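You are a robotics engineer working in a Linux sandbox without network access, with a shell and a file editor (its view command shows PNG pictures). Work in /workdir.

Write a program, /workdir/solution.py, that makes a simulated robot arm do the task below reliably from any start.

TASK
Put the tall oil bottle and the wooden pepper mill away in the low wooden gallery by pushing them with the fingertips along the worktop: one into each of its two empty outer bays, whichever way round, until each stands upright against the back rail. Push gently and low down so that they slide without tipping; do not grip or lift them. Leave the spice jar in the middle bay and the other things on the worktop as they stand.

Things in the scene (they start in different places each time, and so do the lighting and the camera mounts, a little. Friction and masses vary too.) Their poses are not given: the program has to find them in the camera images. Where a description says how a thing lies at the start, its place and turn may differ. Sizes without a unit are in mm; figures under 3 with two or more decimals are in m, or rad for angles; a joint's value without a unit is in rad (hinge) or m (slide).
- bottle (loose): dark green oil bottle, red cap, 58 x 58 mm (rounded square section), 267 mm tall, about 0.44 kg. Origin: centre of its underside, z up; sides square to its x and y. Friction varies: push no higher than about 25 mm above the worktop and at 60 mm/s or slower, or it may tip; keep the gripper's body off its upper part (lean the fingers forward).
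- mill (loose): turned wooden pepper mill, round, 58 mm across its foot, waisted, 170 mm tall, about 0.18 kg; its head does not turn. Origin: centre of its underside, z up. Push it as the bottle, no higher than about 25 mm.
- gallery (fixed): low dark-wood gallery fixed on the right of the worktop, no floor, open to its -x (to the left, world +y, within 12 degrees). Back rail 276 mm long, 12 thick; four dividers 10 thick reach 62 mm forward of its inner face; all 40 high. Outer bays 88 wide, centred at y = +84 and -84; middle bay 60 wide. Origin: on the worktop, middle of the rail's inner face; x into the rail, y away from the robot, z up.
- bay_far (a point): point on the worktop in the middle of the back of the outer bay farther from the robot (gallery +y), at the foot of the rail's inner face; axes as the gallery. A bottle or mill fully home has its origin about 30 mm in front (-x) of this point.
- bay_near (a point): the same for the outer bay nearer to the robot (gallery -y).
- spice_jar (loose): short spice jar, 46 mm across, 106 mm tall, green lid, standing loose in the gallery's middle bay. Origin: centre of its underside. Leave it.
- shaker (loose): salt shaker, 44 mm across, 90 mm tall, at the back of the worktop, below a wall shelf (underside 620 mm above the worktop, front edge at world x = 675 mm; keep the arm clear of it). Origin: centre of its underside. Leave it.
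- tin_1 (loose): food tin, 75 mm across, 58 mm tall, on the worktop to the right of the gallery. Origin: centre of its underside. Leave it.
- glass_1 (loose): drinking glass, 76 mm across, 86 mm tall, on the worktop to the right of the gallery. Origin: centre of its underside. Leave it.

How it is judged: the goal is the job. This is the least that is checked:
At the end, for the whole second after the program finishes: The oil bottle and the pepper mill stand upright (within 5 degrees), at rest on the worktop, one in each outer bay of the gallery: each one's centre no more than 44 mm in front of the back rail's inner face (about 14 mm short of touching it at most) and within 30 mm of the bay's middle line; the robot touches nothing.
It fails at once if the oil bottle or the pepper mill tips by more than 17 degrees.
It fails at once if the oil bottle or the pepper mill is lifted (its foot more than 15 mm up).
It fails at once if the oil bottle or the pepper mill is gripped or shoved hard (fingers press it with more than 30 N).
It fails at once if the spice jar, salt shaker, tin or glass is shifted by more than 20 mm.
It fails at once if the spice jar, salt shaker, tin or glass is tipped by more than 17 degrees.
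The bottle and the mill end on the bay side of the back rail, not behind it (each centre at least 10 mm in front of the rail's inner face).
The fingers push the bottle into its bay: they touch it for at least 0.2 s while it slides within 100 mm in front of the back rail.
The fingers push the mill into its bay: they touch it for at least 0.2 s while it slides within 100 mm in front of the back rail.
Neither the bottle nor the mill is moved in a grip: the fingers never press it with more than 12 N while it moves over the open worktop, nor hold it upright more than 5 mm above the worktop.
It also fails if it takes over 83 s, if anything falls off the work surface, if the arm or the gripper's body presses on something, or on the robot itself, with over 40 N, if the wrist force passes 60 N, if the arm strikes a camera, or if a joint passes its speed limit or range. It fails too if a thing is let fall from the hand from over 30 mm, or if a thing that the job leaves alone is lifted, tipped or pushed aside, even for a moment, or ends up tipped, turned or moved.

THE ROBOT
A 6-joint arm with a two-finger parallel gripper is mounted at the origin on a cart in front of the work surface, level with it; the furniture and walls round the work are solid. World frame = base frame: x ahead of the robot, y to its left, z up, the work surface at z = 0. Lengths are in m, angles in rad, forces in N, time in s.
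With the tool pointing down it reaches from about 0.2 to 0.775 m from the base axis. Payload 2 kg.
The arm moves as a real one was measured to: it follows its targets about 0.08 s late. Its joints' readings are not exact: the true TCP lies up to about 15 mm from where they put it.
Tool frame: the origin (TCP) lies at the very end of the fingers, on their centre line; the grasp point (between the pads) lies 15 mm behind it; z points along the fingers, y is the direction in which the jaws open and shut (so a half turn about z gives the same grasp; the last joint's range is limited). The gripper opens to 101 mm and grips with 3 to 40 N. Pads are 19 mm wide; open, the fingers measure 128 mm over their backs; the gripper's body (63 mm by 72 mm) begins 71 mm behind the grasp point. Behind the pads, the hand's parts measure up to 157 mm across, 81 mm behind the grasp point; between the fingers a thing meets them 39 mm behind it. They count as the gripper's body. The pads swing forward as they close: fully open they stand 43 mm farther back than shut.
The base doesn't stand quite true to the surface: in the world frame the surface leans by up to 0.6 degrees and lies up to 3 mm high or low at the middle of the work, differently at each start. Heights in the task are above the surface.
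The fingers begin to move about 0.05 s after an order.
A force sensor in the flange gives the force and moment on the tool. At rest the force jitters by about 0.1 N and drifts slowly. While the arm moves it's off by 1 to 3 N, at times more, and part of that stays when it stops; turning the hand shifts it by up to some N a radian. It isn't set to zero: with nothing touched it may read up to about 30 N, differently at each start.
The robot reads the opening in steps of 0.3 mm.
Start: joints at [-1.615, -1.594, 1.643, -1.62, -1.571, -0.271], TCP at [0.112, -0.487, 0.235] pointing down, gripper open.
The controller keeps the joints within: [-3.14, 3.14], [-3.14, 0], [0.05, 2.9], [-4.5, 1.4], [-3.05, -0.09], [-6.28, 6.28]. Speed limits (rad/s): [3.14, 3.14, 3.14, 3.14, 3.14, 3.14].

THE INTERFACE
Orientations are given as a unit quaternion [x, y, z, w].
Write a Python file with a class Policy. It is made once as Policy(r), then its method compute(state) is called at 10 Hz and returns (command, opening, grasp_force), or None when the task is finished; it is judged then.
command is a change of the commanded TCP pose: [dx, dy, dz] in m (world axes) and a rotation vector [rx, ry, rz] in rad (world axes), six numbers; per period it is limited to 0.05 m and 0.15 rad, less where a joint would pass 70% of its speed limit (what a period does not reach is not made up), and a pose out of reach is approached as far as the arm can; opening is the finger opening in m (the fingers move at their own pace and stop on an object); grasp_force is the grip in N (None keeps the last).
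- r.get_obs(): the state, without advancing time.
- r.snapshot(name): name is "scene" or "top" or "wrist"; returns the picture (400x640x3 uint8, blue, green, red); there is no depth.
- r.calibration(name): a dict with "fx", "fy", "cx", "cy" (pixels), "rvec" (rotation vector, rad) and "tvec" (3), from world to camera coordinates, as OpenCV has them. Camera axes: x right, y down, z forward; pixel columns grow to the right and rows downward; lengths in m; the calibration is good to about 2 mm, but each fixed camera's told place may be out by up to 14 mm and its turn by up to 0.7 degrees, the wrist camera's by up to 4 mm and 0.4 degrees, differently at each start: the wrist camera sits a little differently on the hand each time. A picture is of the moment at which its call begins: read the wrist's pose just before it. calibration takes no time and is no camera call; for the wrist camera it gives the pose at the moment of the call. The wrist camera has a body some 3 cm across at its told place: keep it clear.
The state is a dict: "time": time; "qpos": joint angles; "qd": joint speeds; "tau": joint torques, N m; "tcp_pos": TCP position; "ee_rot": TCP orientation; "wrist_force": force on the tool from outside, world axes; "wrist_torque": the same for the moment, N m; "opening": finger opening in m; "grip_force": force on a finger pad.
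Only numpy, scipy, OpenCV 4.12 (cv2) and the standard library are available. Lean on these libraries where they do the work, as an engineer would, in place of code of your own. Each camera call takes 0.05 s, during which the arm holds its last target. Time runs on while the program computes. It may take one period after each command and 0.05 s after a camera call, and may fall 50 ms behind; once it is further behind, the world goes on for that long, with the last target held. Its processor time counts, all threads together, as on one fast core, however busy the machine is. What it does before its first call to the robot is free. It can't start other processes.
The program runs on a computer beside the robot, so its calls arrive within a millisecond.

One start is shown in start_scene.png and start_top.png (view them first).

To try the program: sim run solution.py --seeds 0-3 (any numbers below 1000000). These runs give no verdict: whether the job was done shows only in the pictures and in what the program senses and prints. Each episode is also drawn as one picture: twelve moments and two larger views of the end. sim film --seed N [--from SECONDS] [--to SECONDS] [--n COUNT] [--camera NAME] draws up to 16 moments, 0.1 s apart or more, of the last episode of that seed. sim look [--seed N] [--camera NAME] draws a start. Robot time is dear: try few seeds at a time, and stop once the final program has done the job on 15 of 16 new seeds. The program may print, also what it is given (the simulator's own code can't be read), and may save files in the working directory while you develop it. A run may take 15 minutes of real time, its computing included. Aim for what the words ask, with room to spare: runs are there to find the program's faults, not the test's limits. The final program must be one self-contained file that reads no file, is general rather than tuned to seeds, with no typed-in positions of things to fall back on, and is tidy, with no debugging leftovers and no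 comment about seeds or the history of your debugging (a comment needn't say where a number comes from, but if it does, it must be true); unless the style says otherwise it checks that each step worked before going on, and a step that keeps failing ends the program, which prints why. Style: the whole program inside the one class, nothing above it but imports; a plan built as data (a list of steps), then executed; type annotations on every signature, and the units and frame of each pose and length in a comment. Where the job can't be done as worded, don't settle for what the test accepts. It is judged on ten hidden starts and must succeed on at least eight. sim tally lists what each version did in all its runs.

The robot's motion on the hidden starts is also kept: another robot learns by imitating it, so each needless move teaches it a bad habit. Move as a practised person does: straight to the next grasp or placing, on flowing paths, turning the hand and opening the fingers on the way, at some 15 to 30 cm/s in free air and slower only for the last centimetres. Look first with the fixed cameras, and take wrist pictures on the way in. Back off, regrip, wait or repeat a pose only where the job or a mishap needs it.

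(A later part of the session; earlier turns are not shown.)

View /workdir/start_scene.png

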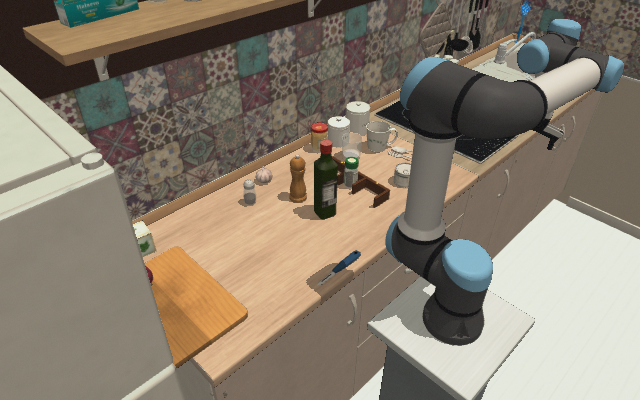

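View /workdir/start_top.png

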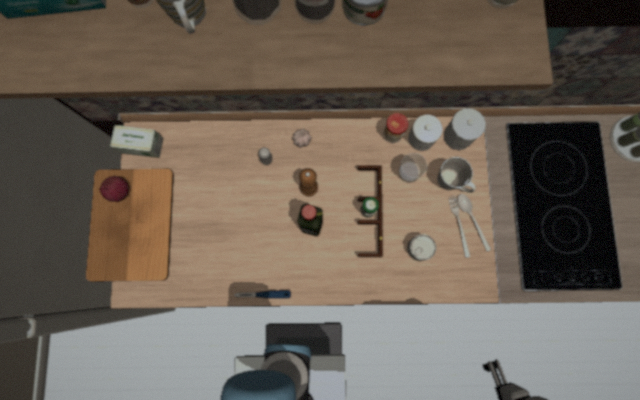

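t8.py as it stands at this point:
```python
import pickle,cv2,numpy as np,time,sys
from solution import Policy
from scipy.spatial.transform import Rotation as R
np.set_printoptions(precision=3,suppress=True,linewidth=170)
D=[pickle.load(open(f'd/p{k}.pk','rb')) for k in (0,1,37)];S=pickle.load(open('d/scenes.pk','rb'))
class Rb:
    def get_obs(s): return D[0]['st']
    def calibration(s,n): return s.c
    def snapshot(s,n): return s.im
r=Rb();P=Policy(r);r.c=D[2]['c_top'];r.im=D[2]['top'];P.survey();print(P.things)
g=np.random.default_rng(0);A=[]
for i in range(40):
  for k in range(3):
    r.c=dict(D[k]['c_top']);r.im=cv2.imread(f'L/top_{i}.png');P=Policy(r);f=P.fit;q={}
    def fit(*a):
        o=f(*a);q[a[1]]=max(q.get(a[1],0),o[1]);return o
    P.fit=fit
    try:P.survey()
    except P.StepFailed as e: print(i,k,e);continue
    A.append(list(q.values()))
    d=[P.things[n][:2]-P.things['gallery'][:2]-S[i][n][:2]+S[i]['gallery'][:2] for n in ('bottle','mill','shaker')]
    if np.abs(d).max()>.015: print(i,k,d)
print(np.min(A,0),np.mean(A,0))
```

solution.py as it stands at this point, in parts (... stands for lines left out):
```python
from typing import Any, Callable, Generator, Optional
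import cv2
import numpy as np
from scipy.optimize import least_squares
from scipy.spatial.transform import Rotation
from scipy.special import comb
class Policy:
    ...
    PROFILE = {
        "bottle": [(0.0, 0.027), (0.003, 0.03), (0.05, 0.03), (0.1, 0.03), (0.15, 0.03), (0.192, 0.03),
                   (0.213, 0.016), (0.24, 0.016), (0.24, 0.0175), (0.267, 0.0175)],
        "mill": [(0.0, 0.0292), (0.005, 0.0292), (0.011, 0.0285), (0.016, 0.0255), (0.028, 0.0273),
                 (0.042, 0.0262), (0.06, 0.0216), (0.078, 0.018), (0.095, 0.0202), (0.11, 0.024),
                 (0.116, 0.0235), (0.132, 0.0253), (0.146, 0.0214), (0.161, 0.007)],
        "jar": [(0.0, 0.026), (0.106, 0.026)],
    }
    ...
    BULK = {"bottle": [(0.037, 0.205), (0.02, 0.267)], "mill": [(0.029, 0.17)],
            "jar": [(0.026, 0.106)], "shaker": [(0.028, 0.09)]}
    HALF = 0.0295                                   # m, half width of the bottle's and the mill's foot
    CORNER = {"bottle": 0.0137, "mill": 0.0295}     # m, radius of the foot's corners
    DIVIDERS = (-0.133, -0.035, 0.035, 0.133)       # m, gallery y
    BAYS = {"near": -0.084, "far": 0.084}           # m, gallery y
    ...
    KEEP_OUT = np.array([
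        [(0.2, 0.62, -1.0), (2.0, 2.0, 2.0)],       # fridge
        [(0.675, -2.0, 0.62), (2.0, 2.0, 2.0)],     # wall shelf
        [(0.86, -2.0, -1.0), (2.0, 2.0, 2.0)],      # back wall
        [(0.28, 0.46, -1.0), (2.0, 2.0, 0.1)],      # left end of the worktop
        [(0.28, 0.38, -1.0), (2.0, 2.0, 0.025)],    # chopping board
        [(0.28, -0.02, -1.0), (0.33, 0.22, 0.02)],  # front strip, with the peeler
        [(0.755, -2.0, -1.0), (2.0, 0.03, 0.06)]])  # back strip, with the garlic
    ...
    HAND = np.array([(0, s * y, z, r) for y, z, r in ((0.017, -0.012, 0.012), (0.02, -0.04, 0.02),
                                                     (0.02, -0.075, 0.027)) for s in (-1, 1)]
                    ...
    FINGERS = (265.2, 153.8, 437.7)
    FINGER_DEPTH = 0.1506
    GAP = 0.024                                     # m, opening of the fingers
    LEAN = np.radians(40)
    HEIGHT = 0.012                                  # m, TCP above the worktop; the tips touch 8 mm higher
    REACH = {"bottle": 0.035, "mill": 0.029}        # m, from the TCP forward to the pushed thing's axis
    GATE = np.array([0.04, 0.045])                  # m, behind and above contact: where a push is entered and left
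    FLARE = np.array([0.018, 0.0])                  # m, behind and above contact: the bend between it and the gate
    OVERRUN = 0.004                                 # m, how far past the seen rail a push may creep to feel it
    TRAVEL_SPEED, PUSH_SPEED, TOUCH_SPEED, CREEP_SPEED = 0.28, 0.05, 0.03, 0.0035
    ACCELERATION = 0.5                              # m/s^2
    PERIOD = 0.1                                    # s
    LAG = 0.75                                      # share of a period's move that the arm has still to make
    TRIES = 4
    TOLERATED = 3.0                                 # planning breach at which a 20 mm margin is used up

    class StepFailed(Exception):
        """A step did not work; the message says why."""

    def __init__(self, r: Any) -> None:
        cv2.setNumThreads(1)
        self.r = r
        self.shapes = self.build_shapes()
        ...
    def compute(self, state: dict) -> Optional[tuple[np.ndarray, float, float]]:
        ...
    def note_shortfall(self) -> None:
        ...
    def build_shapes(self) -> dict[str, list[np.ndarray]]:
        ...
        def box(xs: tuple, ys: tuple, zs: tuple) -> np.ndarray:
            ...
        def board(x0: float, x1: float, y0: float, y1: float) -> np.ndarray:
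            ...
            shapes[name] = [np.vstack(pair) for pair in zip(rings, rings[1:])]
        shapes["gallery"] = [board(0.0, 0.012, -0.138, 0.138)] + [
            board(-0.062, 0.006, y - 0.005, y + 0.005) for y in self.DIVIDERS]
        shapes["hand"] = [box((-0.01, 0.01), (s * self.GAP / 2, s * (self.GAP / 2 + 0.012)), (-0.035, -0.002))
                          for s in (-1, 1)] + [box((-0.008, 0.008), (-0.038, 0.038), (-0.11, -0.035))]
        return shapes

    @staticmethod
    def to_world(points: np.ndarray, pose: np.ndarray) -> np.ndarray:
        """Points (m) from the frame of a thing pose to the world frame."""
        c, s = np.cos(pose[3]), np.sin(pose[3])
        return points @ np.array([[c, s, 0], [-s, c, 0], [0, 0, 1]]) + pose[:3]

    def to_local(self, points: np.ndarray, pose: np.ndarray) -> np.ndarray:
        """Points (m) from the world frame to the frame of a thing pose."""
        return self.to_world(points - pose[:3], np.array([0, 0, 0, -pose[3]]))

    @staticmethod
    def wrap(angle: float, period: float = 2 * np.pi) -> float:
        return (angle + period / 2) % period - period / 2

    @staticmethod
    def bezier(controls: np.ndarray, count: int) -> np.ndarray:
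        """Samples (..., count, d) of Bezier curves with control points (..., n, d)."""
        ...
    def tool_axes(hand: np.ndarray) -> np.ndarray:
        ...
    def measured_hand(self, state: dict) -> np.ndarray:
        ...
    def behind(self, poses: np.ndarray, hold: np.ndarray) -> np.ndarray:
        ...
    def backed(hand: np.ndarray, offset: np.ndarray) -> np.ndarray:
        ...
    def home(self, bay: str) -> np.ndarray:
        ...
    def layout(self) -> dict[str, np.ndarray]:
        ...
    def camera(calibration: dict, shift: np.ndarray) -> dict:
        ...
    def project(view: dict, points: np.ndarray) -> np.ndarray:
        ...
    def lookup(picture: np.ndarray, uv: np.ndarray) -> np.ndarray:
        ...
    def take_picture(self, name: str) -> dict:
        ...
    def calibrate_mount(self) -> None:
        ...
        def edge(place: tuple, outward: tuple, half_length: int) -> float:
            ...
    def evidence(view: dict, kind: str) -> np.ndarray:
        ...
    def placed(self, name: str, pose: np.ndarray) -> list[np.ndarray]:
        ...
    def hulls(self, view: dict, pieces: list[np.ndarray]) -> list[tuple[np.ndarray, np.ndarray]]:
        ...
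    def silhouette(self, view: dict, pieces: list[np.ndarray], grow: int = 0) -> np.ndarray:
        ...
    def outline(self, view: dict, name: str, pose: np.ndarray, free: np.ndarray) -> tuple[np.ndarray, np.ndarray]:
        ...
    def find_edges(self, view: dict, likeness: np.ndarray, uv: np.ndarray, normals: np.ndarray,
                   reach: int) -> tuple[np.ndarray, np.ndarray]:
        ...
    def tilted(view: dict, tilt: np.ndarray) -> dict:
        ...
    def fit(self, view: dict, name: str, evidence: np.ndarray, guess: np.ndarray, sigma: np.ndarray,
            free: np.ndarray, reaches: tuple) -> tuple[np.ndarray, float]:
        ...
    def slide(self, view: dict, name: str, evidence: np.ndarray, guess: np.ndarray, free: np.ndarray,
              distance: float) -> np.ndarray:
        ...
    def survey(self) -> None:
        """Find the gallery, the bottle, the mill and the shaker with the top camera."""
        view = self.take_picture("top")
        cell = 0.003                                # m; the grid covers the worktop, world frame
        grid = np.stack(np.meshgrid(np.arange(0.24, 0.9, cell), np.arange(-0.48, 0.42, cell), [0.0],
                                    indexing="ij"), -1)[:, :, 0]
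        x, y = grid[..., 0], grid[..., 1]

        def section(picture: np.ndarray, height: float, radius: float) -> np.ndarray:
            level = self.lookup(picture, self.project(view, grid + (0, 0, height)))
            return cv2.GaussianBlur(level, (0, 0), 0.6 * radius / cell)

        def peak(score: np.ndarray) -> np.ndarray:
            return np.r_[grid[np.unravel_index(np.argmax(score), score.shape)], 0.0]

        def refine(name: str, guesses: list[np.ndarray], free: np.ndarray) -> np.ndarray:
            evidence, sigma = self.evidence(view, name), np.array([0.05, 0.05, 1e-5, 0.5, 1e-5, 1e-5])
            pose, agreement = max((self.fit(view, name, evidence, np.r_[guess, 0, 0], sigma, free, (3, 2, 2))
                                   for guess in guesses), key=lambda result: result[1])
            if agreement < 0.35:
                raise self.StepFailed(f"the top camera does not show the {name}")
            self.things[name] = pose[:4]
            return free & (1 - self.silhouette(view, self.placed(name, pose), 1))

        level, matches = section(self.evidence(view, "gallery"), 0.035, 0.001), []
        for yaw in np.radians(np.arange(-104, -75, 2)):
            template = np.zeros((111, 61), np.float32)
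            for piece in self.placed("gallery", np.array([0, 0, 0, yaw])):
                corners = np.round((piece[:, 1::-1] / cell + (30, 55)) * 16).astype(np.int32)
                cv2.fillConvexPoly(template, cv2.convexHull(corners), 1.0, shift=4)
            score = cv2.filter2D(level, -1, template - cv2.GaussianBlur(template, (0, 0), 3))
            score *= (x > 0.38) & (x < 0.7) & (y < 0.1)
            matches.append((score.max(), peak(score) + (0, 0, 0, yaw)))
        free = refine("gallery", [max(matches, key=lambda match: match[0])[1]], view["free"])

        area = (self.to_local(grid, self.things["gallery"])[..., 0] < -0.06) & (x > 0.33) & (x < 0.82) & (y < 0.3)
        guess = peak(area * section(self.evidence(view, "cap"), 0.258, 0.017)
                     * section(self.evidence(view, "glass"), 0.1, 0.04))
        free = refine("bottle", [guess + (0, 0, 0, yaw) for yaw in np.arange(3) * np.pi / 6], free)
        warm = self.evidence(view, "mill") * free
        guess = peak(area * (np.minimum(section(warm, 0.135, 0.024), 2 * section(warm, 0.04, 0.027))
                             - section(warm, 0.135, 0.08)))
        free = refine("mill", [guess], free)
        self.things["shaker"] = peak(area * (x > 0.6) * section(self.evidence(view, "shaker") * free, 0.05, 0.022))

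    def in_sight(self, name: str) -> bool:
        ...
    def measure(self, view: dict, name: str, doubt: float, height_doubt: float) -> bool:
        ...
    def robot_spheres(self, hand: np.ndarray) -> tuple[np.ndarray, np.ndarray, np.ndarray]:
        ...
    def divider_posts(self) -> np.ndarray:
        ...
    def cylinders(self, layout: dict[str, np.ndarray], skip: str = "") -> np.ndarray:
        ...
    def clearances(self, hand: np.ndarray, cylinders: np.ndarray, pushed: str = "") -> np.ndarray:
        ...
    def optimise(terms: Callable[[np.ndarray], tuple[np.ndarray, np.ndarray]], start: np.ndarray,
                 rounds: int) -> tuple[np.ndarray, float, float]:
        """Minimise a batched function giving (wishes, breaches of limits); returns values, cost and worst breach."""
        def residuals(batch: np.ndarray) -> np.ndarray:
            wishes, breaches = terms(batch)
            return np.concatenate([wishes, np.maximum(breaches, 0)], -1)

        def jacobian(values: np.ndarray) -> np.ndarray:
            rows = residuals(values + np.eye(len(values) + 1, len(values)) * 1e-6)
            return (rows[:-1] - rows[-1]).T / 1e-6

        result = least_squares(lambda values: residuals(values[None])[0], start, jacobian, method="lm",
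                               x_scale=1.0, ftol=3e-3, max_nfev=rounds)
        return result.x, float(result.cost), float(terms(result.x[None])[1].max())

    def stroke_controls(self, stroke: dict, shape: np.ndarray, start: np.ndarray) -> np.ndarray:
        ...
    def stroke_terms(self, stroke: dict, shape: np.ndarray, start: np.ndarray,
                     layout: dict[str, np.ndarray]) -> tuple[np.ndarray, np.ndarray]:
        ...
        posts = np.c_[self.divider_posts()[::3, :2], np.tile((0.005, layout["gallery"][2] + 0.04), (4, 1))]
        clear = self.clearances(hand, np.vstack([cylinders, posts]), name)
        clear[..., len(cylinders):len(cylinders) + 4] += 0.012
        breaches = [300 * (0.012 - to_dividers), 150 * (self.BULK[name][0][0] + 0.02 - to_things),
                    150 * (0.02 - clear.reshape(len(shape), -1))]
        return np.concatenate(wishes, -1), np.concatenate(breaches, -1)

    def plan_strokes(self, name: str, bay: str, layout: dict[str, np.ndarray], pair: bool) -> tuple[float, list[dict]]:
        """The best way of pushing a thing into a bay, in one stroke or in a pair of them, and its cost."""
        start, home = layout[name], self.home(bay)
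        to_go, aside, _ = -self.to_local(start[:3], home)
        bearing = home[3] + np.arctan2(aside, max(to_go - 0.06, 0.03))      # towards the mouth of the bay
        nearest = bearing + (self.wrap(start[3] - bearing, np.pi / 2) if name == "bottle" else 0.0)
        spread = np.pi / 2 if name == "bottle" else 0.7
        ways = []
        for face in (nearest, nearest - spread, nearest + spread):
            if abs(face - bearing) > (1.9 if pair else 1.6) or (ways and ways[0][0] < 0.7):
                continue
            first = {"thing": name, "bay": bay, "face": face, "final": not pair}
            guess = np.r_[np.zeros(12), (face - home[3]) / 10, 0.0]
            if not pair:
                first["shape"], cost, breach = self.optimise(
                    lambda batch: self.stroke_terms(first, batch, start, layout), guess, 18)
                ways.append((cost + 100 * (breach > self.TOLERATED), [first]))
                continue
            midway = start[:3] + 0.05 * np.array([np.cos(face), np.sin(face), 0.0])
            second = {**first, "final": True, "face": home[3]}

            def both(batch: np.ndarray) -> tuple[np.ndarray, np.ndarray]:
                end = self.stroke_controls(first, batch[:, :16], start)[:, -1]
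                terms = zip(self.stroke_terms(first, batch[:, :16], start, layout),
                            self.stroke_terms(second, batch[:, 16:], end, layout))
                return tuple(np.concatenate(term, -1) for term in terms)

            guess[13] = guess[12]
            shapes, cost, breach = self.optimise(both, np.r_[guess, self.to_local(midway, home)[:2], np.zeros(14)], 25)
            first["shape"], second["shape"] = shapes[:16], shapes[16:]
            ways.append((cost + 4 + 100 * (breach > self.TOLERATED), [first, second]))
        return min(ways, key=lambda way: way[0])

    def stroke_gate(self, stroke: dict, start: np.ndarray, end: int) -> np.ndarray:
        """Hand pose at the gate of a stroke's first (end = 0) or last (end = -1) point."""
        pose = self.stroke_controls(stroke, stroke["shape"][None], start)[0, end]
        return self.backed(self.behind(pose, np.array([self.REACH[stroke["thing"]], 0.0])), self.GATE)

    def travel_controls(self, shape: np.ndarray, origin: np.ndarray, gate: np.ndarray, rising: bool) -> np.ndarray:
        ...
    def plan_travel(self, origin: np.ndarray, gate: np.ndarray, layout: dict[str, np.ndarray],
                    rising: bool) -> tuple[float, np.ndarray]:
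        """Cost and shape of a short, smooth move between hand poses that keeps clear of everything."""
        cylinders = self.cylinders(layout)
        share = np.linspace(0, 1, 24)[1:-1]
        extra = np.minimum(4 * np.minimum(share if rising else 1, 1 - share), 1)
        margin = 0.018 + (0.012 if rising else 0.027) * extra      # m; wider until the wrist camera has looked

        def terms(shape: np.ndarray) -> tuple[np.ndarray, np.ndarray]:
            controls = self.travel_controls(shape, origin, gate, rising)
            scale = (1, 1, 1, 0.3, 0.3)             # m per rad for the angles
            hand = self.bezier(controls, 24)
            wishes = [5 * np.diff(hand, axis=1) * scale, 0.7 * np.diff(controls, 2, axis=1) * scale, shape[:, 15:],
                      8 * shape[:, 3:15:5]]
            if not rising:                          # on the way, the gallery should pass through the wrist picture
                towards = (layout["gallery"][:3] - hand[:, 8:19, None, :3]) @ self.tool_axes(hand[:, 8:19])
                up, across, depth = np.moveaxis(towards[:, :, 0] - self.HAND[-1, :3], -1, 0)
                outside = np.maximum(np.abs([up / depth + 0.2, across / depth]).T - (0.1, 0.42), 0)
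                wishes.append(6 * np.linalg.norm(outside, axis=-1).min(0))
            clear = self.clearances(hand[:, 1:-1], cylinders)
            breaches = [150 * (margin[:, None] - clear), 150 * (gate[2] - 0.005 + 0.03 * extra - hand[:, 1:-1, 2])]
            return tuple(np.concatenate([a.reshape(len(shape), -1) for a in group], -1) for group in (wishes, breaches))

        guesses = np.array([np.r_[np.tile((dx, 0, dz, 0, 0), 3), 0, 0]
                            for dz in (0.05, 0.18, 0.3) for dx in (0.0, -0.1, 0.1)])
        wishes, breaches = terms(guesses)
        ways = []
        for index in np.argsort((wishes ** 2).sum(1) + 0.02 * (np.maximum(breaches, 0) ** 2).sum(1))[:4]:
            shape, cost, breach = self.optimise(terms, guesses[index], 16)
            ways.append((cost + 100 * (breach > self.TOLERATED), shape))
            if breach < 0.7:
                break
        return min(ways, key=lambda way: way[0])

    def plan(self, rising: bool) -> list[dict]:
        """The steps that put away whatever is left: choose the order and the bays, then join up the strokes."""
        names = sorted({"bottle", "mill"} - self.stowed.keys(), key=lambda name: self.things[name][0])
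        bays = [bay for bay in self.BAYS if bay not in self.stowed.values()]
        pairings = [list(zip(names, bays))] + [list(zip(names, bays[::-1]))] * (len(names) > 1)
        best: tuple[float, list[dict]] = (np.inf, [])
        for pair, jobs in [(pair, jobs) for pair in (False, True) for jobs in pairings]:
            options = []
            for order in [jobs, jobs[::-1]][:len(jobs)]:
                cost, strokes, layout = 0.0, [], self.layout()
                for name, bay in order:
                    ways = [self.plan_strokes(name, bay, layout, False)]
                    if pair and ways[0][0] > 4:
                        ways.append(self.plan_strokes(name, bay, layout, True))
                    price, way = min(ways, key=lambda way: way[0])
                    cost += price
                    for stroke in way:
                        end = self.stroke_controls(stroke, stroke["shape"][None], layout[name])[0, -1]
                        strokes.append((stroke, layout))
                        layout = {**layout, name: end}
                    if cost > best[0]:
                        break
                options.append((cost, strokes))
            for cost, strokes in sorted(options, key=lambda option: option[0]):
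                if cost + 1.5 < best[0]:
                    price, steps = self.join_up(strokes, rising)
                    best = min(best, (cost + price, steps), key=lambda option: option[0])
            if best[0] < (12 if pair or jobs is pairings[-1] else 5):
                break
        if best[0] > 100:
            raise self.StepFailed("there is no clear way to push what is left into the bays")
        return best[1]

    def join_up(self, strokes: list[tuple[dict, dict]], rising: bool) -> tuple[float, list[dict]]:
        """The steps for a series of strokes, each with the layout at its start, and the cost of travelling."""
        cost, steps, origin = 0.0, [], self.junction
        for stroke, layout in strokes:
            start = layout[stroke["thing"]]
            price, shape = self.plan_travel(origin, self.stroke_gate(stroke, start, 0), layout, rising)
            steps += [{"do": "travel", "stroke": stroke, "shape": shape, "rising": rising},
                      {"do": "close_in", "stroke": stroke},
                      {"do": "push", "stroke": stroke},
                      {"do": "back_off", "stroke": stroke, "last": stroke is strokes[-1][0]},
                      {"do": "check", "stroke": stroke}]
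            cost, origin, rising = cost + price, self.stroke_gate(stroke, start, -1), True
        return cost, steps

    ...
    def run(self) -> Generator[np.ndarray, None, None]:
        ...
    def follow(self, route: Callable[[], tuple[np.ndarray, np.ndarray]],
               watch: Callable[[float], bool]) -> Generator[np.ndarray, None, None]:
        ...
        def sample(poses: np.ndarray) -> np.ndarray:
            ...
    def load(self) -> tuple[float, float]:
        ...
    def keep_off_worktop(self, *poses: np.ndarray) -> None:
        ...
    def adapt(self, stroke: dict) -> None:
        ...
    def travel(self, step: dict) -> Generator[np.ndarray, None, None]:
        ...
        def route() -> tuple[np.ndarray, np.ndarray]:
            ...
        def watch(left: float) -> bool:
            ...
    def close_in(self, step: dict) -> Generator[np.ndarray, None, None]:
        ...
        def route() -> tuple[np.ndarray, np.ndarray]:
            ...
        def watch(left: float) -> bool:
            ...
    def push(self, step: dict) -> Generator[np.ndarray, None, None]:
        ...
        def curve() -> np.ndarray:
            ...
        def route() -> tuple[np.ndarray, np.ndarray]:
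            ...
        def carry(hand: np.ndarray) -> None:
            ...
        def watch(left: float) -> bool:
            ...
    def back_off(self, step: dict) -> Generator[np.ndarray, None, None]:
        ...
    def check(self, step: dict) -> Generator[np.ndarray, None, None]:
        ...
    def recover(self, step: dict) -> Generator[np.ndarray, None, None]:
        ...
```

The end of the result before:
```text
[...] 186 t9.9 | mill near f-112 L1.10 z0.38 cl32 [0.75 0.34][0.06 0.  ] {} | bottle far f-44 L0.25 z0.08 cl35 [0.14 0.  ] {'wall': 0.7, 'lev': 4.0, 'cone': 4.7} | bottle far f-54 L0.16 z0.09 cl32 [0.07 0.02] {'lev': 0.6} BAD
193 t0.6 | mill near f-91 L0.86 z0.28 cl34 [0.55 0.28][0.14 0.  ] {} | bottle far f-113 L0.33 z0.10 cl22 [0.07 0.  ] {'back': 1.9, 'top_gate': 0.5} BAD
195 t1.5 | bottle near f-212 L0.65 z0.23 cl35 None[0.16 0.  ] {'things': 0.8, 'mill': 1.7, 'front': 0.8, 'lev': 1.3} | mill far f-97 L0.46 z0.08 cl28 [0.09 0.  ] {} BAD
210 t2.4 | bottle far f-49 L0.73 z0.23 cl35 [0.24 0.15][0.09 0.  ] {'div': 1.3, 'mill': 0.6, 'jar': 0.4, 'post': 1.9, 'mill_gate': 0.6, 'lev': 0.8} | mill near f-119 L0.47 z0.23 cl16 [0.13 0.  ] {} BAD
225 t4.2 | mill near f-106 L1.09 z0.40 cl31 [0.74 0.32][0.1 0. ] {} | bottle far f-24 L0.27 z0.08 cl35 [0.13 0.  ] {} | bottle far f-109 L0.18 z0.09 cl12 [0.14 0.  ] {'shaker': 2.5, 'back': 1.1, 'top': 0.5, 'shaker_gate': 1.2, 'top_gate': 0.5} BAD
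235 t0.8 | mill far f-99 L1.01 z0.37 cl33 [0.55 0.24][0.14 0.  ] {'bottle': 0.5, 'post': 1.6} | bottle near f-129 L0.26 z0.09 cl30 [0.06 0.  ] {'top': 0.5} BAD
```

```bash
cd /workdir; python3 - <<'E'
s=open('solution.py').read()
def rep(a,b):
    global s
    assert a in s,a
    s=s.replace(a,b)
def between(a,b,new):
    global s
    i=s.index(a);j=s.index(b,i) if b else len(s);s=s[:i]+new+s[j:]
rep('''        free = refine("mill", [guess], free)''','''        free = refine("mill", [self.slide(view, "mill", warm, guess, free, 0.04)], free)''')
rep("sigma, free, (3, 2, 2))","sigma, free, (4, 2, 2))")
rep("if agreement < 0.35:","if agreement < 0.4:")
between("    def plan_strokes(","    def stroke_gate(",'''    def plan_stroke(self, name: str, bay: str, face: float, layout: dict[str, np.ndarray]) -> tuple[float, list[dict]]:
        """The cost of pushing a thing home in one stroke that sets out with the heading face, and the stroke."""
        start, home = layout[name], self.home(bay)
        stroke = {"thing": name, "bay": bay, "face": face, "final": True}
        chord = home[:2] - start[:2]
        leaving, arriving = (np.linalg.norm(chord) * np.array([np.cos(a), np.sin(a)]) - chord for a in (face, home[3]))
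        arch = np.c_[np.outer((0.15, 0.1, 0.03, 0), leaving) - np.outer((0, 0.1, 0.25, 0.2), arriving), np.zeros(4)]
        results = []
        for inner in (arch.ravel(), np.zeros(12)):
            results.append(self.optimise(lambda batch: self.stroke_terms(stroke, batch, start, layout),
                                         np.r_[inner, (face - home[3]) / 10, 0.0], 20))
            if not 1.5 < results[0][1] < 100:       # good as it is, or hopeless
                break
        stroke["shape"], cost = min(results, key=lambda result: result[1])
        return cost, [stroke]

    def plan_pair(self, name: str, bay: str, face: float, layout: dict[str, np.ndarray]) -> tuple[float, list[dict]]:
        """As plan_stroke, with a first stroke that only brings the thing to a better place."""
        start, home = layout[name], self.home(bay)
        first = {"thing": name, "bay": bay, "face": face, "final": False}
        second = {**first, "face": home[3], "final": True}

        def terms(batch: np.ndarray) -> tuple[np.ndarray, np.ndarray]:
            midway = self.stroke_controls(first, batch[:, :16], start)[:, -1]
            wishes, breaches = zip(self.stroke_terms(first, batch[:, :16], start, layout),
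                                   self.stroke_terms(second, batch[:, 16:], midway, layout))
            return np.hstack(wishes), np.hstack(breaches)

        end = self.to_local(start[:3] + 0.05 * np.array([np.cos(face), np.sin(face), 0.0]), home)
        shapes, cost = self.optimise(terms, np.r_[np.zeros(12), [(face - home[3]) / 10] * 2, end[:2], np.zeros(14)], 25)
        first["shape"], second["shape"] = shapes[:16], shapes[16:]
        return cost + 4, [first, second]

    def plan_thing(self, name: str, bay: str, layout: dict[str, np.ndarray], pairs: bool) -> tuple[float, list[dict]]:
        """The cheapest strokes that put a thing into a bay, trying several headings to set out with."""
        start, home = layout[name], self.home(bay)
        to_go, aside, _ = -self.to_local(start[:3], home)
        bearing = home[3] + np.arctan2(aside, max(to_go - 0.06, 0.03))      # towards the mouth of the bay
        nearest = bearing + (self.wrap(start[3] - bearing, np.pi / 2) if name == "bottle" else 0.0)
        faces = nearest + np.array([0, -1, 1]) * (np.pi / 2 if name == "bottle" else 0.7)
        best: tuple[float, list[dict]] = (np.inf, [])
        for planner, widest, enough in [(self.plan_stroke, 1.6, 0.7), (self.plan_pair, 1.9, 5.0)][:1 + pairs]:
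            for face in faces[np.abs(faces - bearing) < widest]:
                if best[0] > enough:
                    best = min(best, planner(name, bay, face, layout), key=lambda way: way[0])
        return best

''')
between("    @staticmethod\n    def optimise(","        def residuals",'''    def optimise(self, terms: Callable[[np.ndarray], tuple[np.ndarray, np.ndarray]], start: np.ndarray,
                 rounds: int) -> tuple[np.ndarray, float]:
        """Minimise a batched function that gives (wishes, breaches of margins); returns the values and their cost."""
''')
rep("return result.x, float(result.cost), float(terms(result.x[None])[1].max())","return result.x, float(result.cost + self.BLOCKED * (terms(result.x[None])[1].max() > self.TOLERATED))")
rep("if not 1.5 < results[0][1] < 100: ","if not 1.5 < results[0][1] < 3 * self.BLOCKED: ")
rep("is used up\n","is used up\n    BLOCKED = 100.0                                 # planning cost of a breach beyond that\n")
rep('''            shape, cost, breach = self.optimise(terms, guesses[index], 16)
            ways.append((cost + 100 * (breach > self.TOLERATED), shape))
            if breach < 0.7:
                break
        return min(ways, key=lambda way: way[0])''','''            ways.append(self.optimise(terms, guesses[index], 16))
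            if ways[-1][1] < 1.5:
                break
        return min(ways, key=lambda way: way[1])''')
rep("rising: bool) -> tuple[float, np.ndarray]:\n        \"\"\"Cost and shape of","rising: bool) -> tuple[np.ndarray, float]:\n        \"\"\"Shape and cost of")
rep("price, shape = self.plan_travel","shape, price = self.plan_travel")
between("    def plan(self","    def join_up",'''    def plan(self, rising: bool) -> list[dict]:
        """The steps that put away whatever is left: choose the bays and the order, then join up the strokes.

        Bays taken crosswise and then pairs of strokes are only considered while no cheap plan has been found.
        """
        names = sorted({"bottle", "mill"} - self.stowed.keys(), key=lambda name: self.things[name][0])
        bays = [bay for bay in self.BAYS if bay not in self.stowed.values()]
        pairings = [list(zip(names, order)) for order in permutations(bays)]
        best: tuple[float, list[dict]] = (self.BLOCKED, [])
        for pairs, jobs in product((False, True), pairings):
            if best[0] < (12 if pairs else 5):
                break
            options = [self.plan_jobs(order, pairs, best[0]) for order in permutations(jobs)]
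            for cost, strokes in sorted(options, key=lambda option: option[0]):
                if cost + 1.5 < best[0]:
                    price, steps = self.join_up(strokes, rising)
                    best = min(best, (cost + price, steps), key=lambda option: option[0])
        if not best[1]:
            raise self.StepFailed("there is no clear way to push what is left into the bays")
        return best[1]

    def plan_jobs(self, jobs: tuple, pairs: bool, limit: float) -> tuple[float, list[tuple[dict, dict]]]:
        """Cost and strokes, each with the layout at its start, for (thing, bay) jobs in turn; stops past a limit."""
        cost, strokes, layout = 0.0, [], self.layout()
        for name, bay in jobs:
            price, way = self.plan_thing(name, bay, layout, pairs)
            cost += price
            if cost > limit:
                break
            for stroke in way:
                strokes.append((stroke, layout))
                layout = {**layout, name: self.stroke_controls(stroke, stroke["shape"][None], layout[name])[0, -1]}
        return cost, strokes

''')
s="from itertools import permutations, product\n"+s
open('solution.py','w').write(s)
E
sed -i 's/>.015: print/>.021: print/' t8.py; OMP_NUM_THREADS=1 python3 t8.py; OMP_NUM_THREADS=1 python3 t7.py 0 40 | cut -c1-250 | awk '{print}' | grep -E "BAD|FAIL|t[1-9]";  OMP_NUM_THREADS=1 python3 t7.py 40 240 | cut -c1-250
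```

```text
{'gallery': array([ 0.46 , -0.303, -0.   , -1.616]), 'bottle': array([0.512, 0.075, 0.   , 0.729]), 'mill': array([ 0.41 ,  0.083,  0.   , -0.03 ]), 'shaker': array([0.744, 0.132, 0.   , 0.   ])}
[0.621 0.686 0.706] [0.897 0.928 0.92 ]
0 t0.4 | bottle far f-27 L0.68 z0.23 cl35 None[0.22 0.  ] {} | mill near f-98 L0.46 z0.10 cl28 [0.04 0.  ] {} BAD
1 t1.2 | bottle near f-60 L0.82 z0.25 cl35 [0.48 0.28][0.08 0.  ] {} | mill far f-98 L0.48 z0.10 cl28 [0.06 0.  ] {}
4 t1.5 | bottle near f-52 L0.84 z0.23 cl32 [0.39 0.32][0.06 0.  ] {} | mill far f-71 L0.23 z0.09 cl21 [0.05 0.  ] {}
7 t1.5 | bottle near f-86 L0.80 z0.24 cl34 [0.32 0.13][0.08 0.  ] {} | mill far f-81 L0.32 z0.09 cl30 [0.05 0.  ] {}
8 t1.1 | mill near f-96 L0.97 z0.36 cl31 [0.75 0.37][0.09 0.  ] {} | bottle far f-53 L0.33 z0.09 cl31 [0.06 0.  ] {}
9 t1.1 | mill near f-98 L0.86 z0.28 cl34 [0.48 0.19][0.1 0. ] {} | bottle far f-73 L0.23 z0.09 cl23 [0.06 0.  ] {}
10 t1.2 | mill far f-88 L1.13 z0.42 cl34 [0.8  0.48][0.19 0.  ] {} | bottle near f-137 L0.39 z0.09 cl31 [0.06 0.  ] {'top': 0.4}
11 t1.7 | bottle near f-133 L1.08 z0.28 cl24 [0.77 0.65][0.55 0.  ] {'top': 0.5} | mill far f-95 L0.41 z0.09 cl29 [0.04 0.  ] {}
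12 t1.6 | bottle near f-216 L0.68 z0.23 cl35 [0.14 0.12][0.11 0.  ] {} | mill far f-111 L0.48 z0.09 cl19 [0.05 0.  ] {} BAD
14 t1.6 | bottle near f-78 L0.96 z0.33 cl35 [0.65 0.38][0.09 0.  ] {'top_gate': 0.4} | mill far f-88 L0.41 z0.09 cl23 [0.04 0.  ] {}
17 t1.5 | bottle near f-137 L0.91 z0.34 cl24 [0.53 0.11][0.45 0.  ] {'top': 0.5} | mill far f-68 L0.44 z0.10 cl29 [0.07 0.  ] {}
18 t1.9 | mill far f-76 L1.04 z0.31 cl34 [0.72 0.43][0.18 0.  ] {'div': 0.6, 'bottle': 0.5, 'back': 0.7} | bottle near f-117 L0.37 z0.09 cl27 [0.05 0.  ] {'top': 0.5}
19 t1.0 | bottle near f-45 L0.92 z0.31 cl34 [0.48 0.34][0.1 0. ] {} | mill far f-85 L0.33 z0.10 cl30 [0.05 0.  ] {'shaker': 0.4}
22 t1.5 | bottle near f-137 L0.96 z0.32 cl23 [0.46 0.35][0.41 0.  ] {'top': 0.5} | mill far f-97 L0.24 z0.08 cl30 [0.05 0.  ] {}
24 t8.6 | mill near f-103 L0.86 z0.28 cl36 [0.27 0.04][0.1 0. ] {} | bottle far f-38 L0.24 z0.09 cl35 [0.09 0.  ] {'div': 0.6, 'things': 1.7, 'shaker': 1.1, 'lev': 2.1} BAD
27 t1.5 | bottle near f-71 L0.93 z0.38 cl31 [0.62 0.31][0.1 0. ] {} | mill far f-82 L0.36 z0.10 cl28 [0.05 0.  ] {}
29 t1.5 | bottle near f-56 L0.83 z0.28 cl35 [0.36 0.23][0.08 0.  ] {} | mill far f-80 L0.31 z0.10 cl29 [0.05 0.  ] {}
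36 t1.4 | bottle near f-70 L0.90 z0.32 cl35 [0.66 0.39][0.12 0.  ] {} | mill far f-78 L0.35 z0.10 cl28 [0.06 0.  ] {}
38 t1.2 | bottle near f-86 L0.78 z0.23 cl32 [0.3 0.1][0.06 0.  ] {} | mill far f-84 L0.23 z0.08 cl30 [0.05 0.  ] {}
41 t1.4 | mill near f-78 L0.77 z0.29 cl32 [0.42 0.15][0.14 0.  ] {} | bottle far f-111 L0.30 z0.10 cl19 [0.06 0.  ] {'back': 2.1, 'top_gate': 0.4} BAD
42 t1.9 | mill near f-86 L0.82 z0.27 cl33 [0.47 0.2 ][0.12 0.  ] {} | bottle far f-109 L0.62 z0.19 cl3 [0.07 0.  ] {'top': 0.5, 'outer_gate': 2.5, 'top_gate': 1.4} BAD
52 FAIL {'gallery': array([ 0.53 , -0.181,  0.   , -1.563]), 'shaker': array([0.72 , 0.159, 0.   , 0.   ]), 'bottle': array([0.671, 0.023, 0.   , 0.025]), 'mill': array([0.476, 0.193, 0.   , 1.407])}
93 t10.8 | bottle near f-165 L0.81 z0.24 cl1 [0.16 0.09][0.16 0.  ] {'mill': 2.9, 'mill_gate': 2.7} | bottle near f-81 L0.28 z0.17 cl27 [0.06 0.  ] {} | mill far f-104 L0.39 z0.10 cl27 [0.07 0.  ] {} BAD
99 FAIL {'gallery': array([ 0.482, -0.231,  0.   , -1.617]), 'shaker': array([0.739, 0.123, 0.   , 0.   ]), 'bottle': array([0.663, 0.017, 0.   , 1.216]), 'mill': array([ 0.421, -0.007,  0.   ,  1.103])}
100 FAIL {'gallery': array([ 0.487, -0.17 ,  0.   , -1.537]), 'shaker': array([0.762, 0.156, 0.   , 0.   ]), 'bottle': array([0.679, 0.056, 0.   , 1.211]), 'mill': array([0.543, 0.209, 0.   , 1.536])}
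102 t4.6 | bottle far f-39 L0.83 z0.23 cl35 [0.46 0.34][0.09 0.  ] {} | mill near f-262 L0.38 z0.20 cl-4 [0.1 0. ] {'right': 1.6, 'back': 1.0, 'right_gate': 2.8} BAD
104 t9.1 | bottle near f-198 L0.74 z0.23 cl15 [0.24 0.24][0.23 0.  ] {'wall_gate': 0.7} | bottle near f-110 L0.36 z0.20 cl21 [0.13 0.  ] {} | mill far f-78 L0.28 z0.09 cl30 [0.06 0.  ] {} BAD
106 t7.9 | mill far f23 L0.55 z0.23 cl30 [0.12 0.11][0.23 0.  ] {} | mill far f-92 L0.42 z0.24 cl28 [0.09 0.  ] {} | bottle near f-73 L0.42 z0.08 cl27 [0.07 0.  ] {} BAD
109 FAIL {'gallery': array([ 0.518, -0.164,  0.   , -1.694]), 'shaker': array([0.773, 0.204, 0.   , 0.   ]), 'bottle': array([ 0.669, -0.058,  0.   ,  0.701]), 'mill': array([0.583, 0.069, 0.   , 0.172])}
122 t3.4 | bottle near f-200 L0.70 z0.23 cl16 [0.22 0.22][0.21 0.  ] {'div': 0.8, 'mill': 2.8, 'wall_gate': 0.6, 'lev': 0.6} | mill far f-88 L0.35 z0.10 cl23 [0.07 0.  ] {} BAD
141 t8.2 | mill near f-94 L0.91 z0.31 cl36 [0.67 0.34][0.09 0.  ] {} | bottle far f-29 L0.33 z0.08 cl35 [0.14 0.  ] {} | bottle far f-104 L0.20 z0.12 cl12 [0.2 0. ] {'div': 0.4, 'shaker': 2.1, 'top': 0.5, 'post': 0.4, 'shaker_gate': 1.2, 'top_gate': 
150 t2.4 | bottle near f-155 L0.80 z0.23 cl9 [0.3 0.2][0.18 0.  ] {'top': 0.5, 'wall_gate': 1.7} | mill far f-74 L0.43 z0.10 cl28 [0.05 0.  ] {} BAD
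160 FAIL {'gallery': array([ 0.471, -0.24 ,  0.   , -1.568]), 'shaker': array([0.749, 0.103, 0.   , 0.   ]), 'bottle': array([ 0.676, -0.063,  0.   ,  0.659]), 'mill': array([0.463, 0.072, 0.   , 1.352])}
180 t3.4 | bottle near f-93 L0.79 z0.23 cl33 [0.33 0.1 ][0.08 0.  ] {'div': 1.0, 'top': 0.4, 'mill': 1.9, 'lev': 1.0, 'cone': 0.6} | mill far f-94 L0.26 z0.09 cl18 [0.09 0.  ] {'div': 0.5, 'shaker': 0.9, 'lev': 0.6} BAD
186 t10.3 | mill near f-113 L1.10 z0.39 cl31 [0.73 0.29][0.07 0.  ] {} | bottle far f-44 L0.25 z0.08 cl35 [0.14 0.  ] {'wall': 0.7, 'lev': 4.0, 'cone': 4.7} | bottle far f-54 L0.16 z0.09 cl32 [0.07 0.02] {'lev': 0.6} BAD
193 t1.1 | mill near f-91 L0.90 z0.35 cl32 [0.64 0.29][0.12 0.  ] {} | bottle far f-113 L0.33 z0.10 cl22 [0.07 0.  ] {'back': 1.9, 'top_gate': 0.5} BAD
195 t3.6 | mill near f-139 L1.05 z0.35 cl18 [0.73 0.46][0.1 0. ] {'things': 0.4, 'front': 2.6} | bottle far f-122 L0.61 z0.30 cl19 [0.32 0.  ] {} BAD
210 t3.0 | bottle far f-49 L0.73 z0.23 cl35 [0.24 0.15][0.09 0.  ] {'div': 1.3, 'mill': 0.6, 'jar': 0.4, 'post': 1.9, 'mill_gate': 0.6, 'lev': 0.8} | mill near f-123 L0.46 z0.20 cl16 [0.14 0.  ] {} BAD
225 t5.9 | mill near f-104 L1.10 z0.42 cl33 [0.71 0.32][0.1 0. ] {} | bottle far f-24 L0.27 z0.08 cl35 [0.13 0.  ] {} | bottle far f-109 L0.18 z0.09 cl12 [0.14 0.  ] {'shaker': 2.5, 'back': 1.1, 'top': 0.5, 'shaker_gate': 1.2, 'top_gate': 0.5} BAD
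235 t1.5 | mill far f-99 L0.99 z0.37 cl33 [0.54 0.23][0.13 0.  ] {'bottle': 0.5, 'post': 1.6} | bottle near f-129 L0.26 z0.09 cl30 [0.06 0.  ] {'top': 0.5} BAD
```

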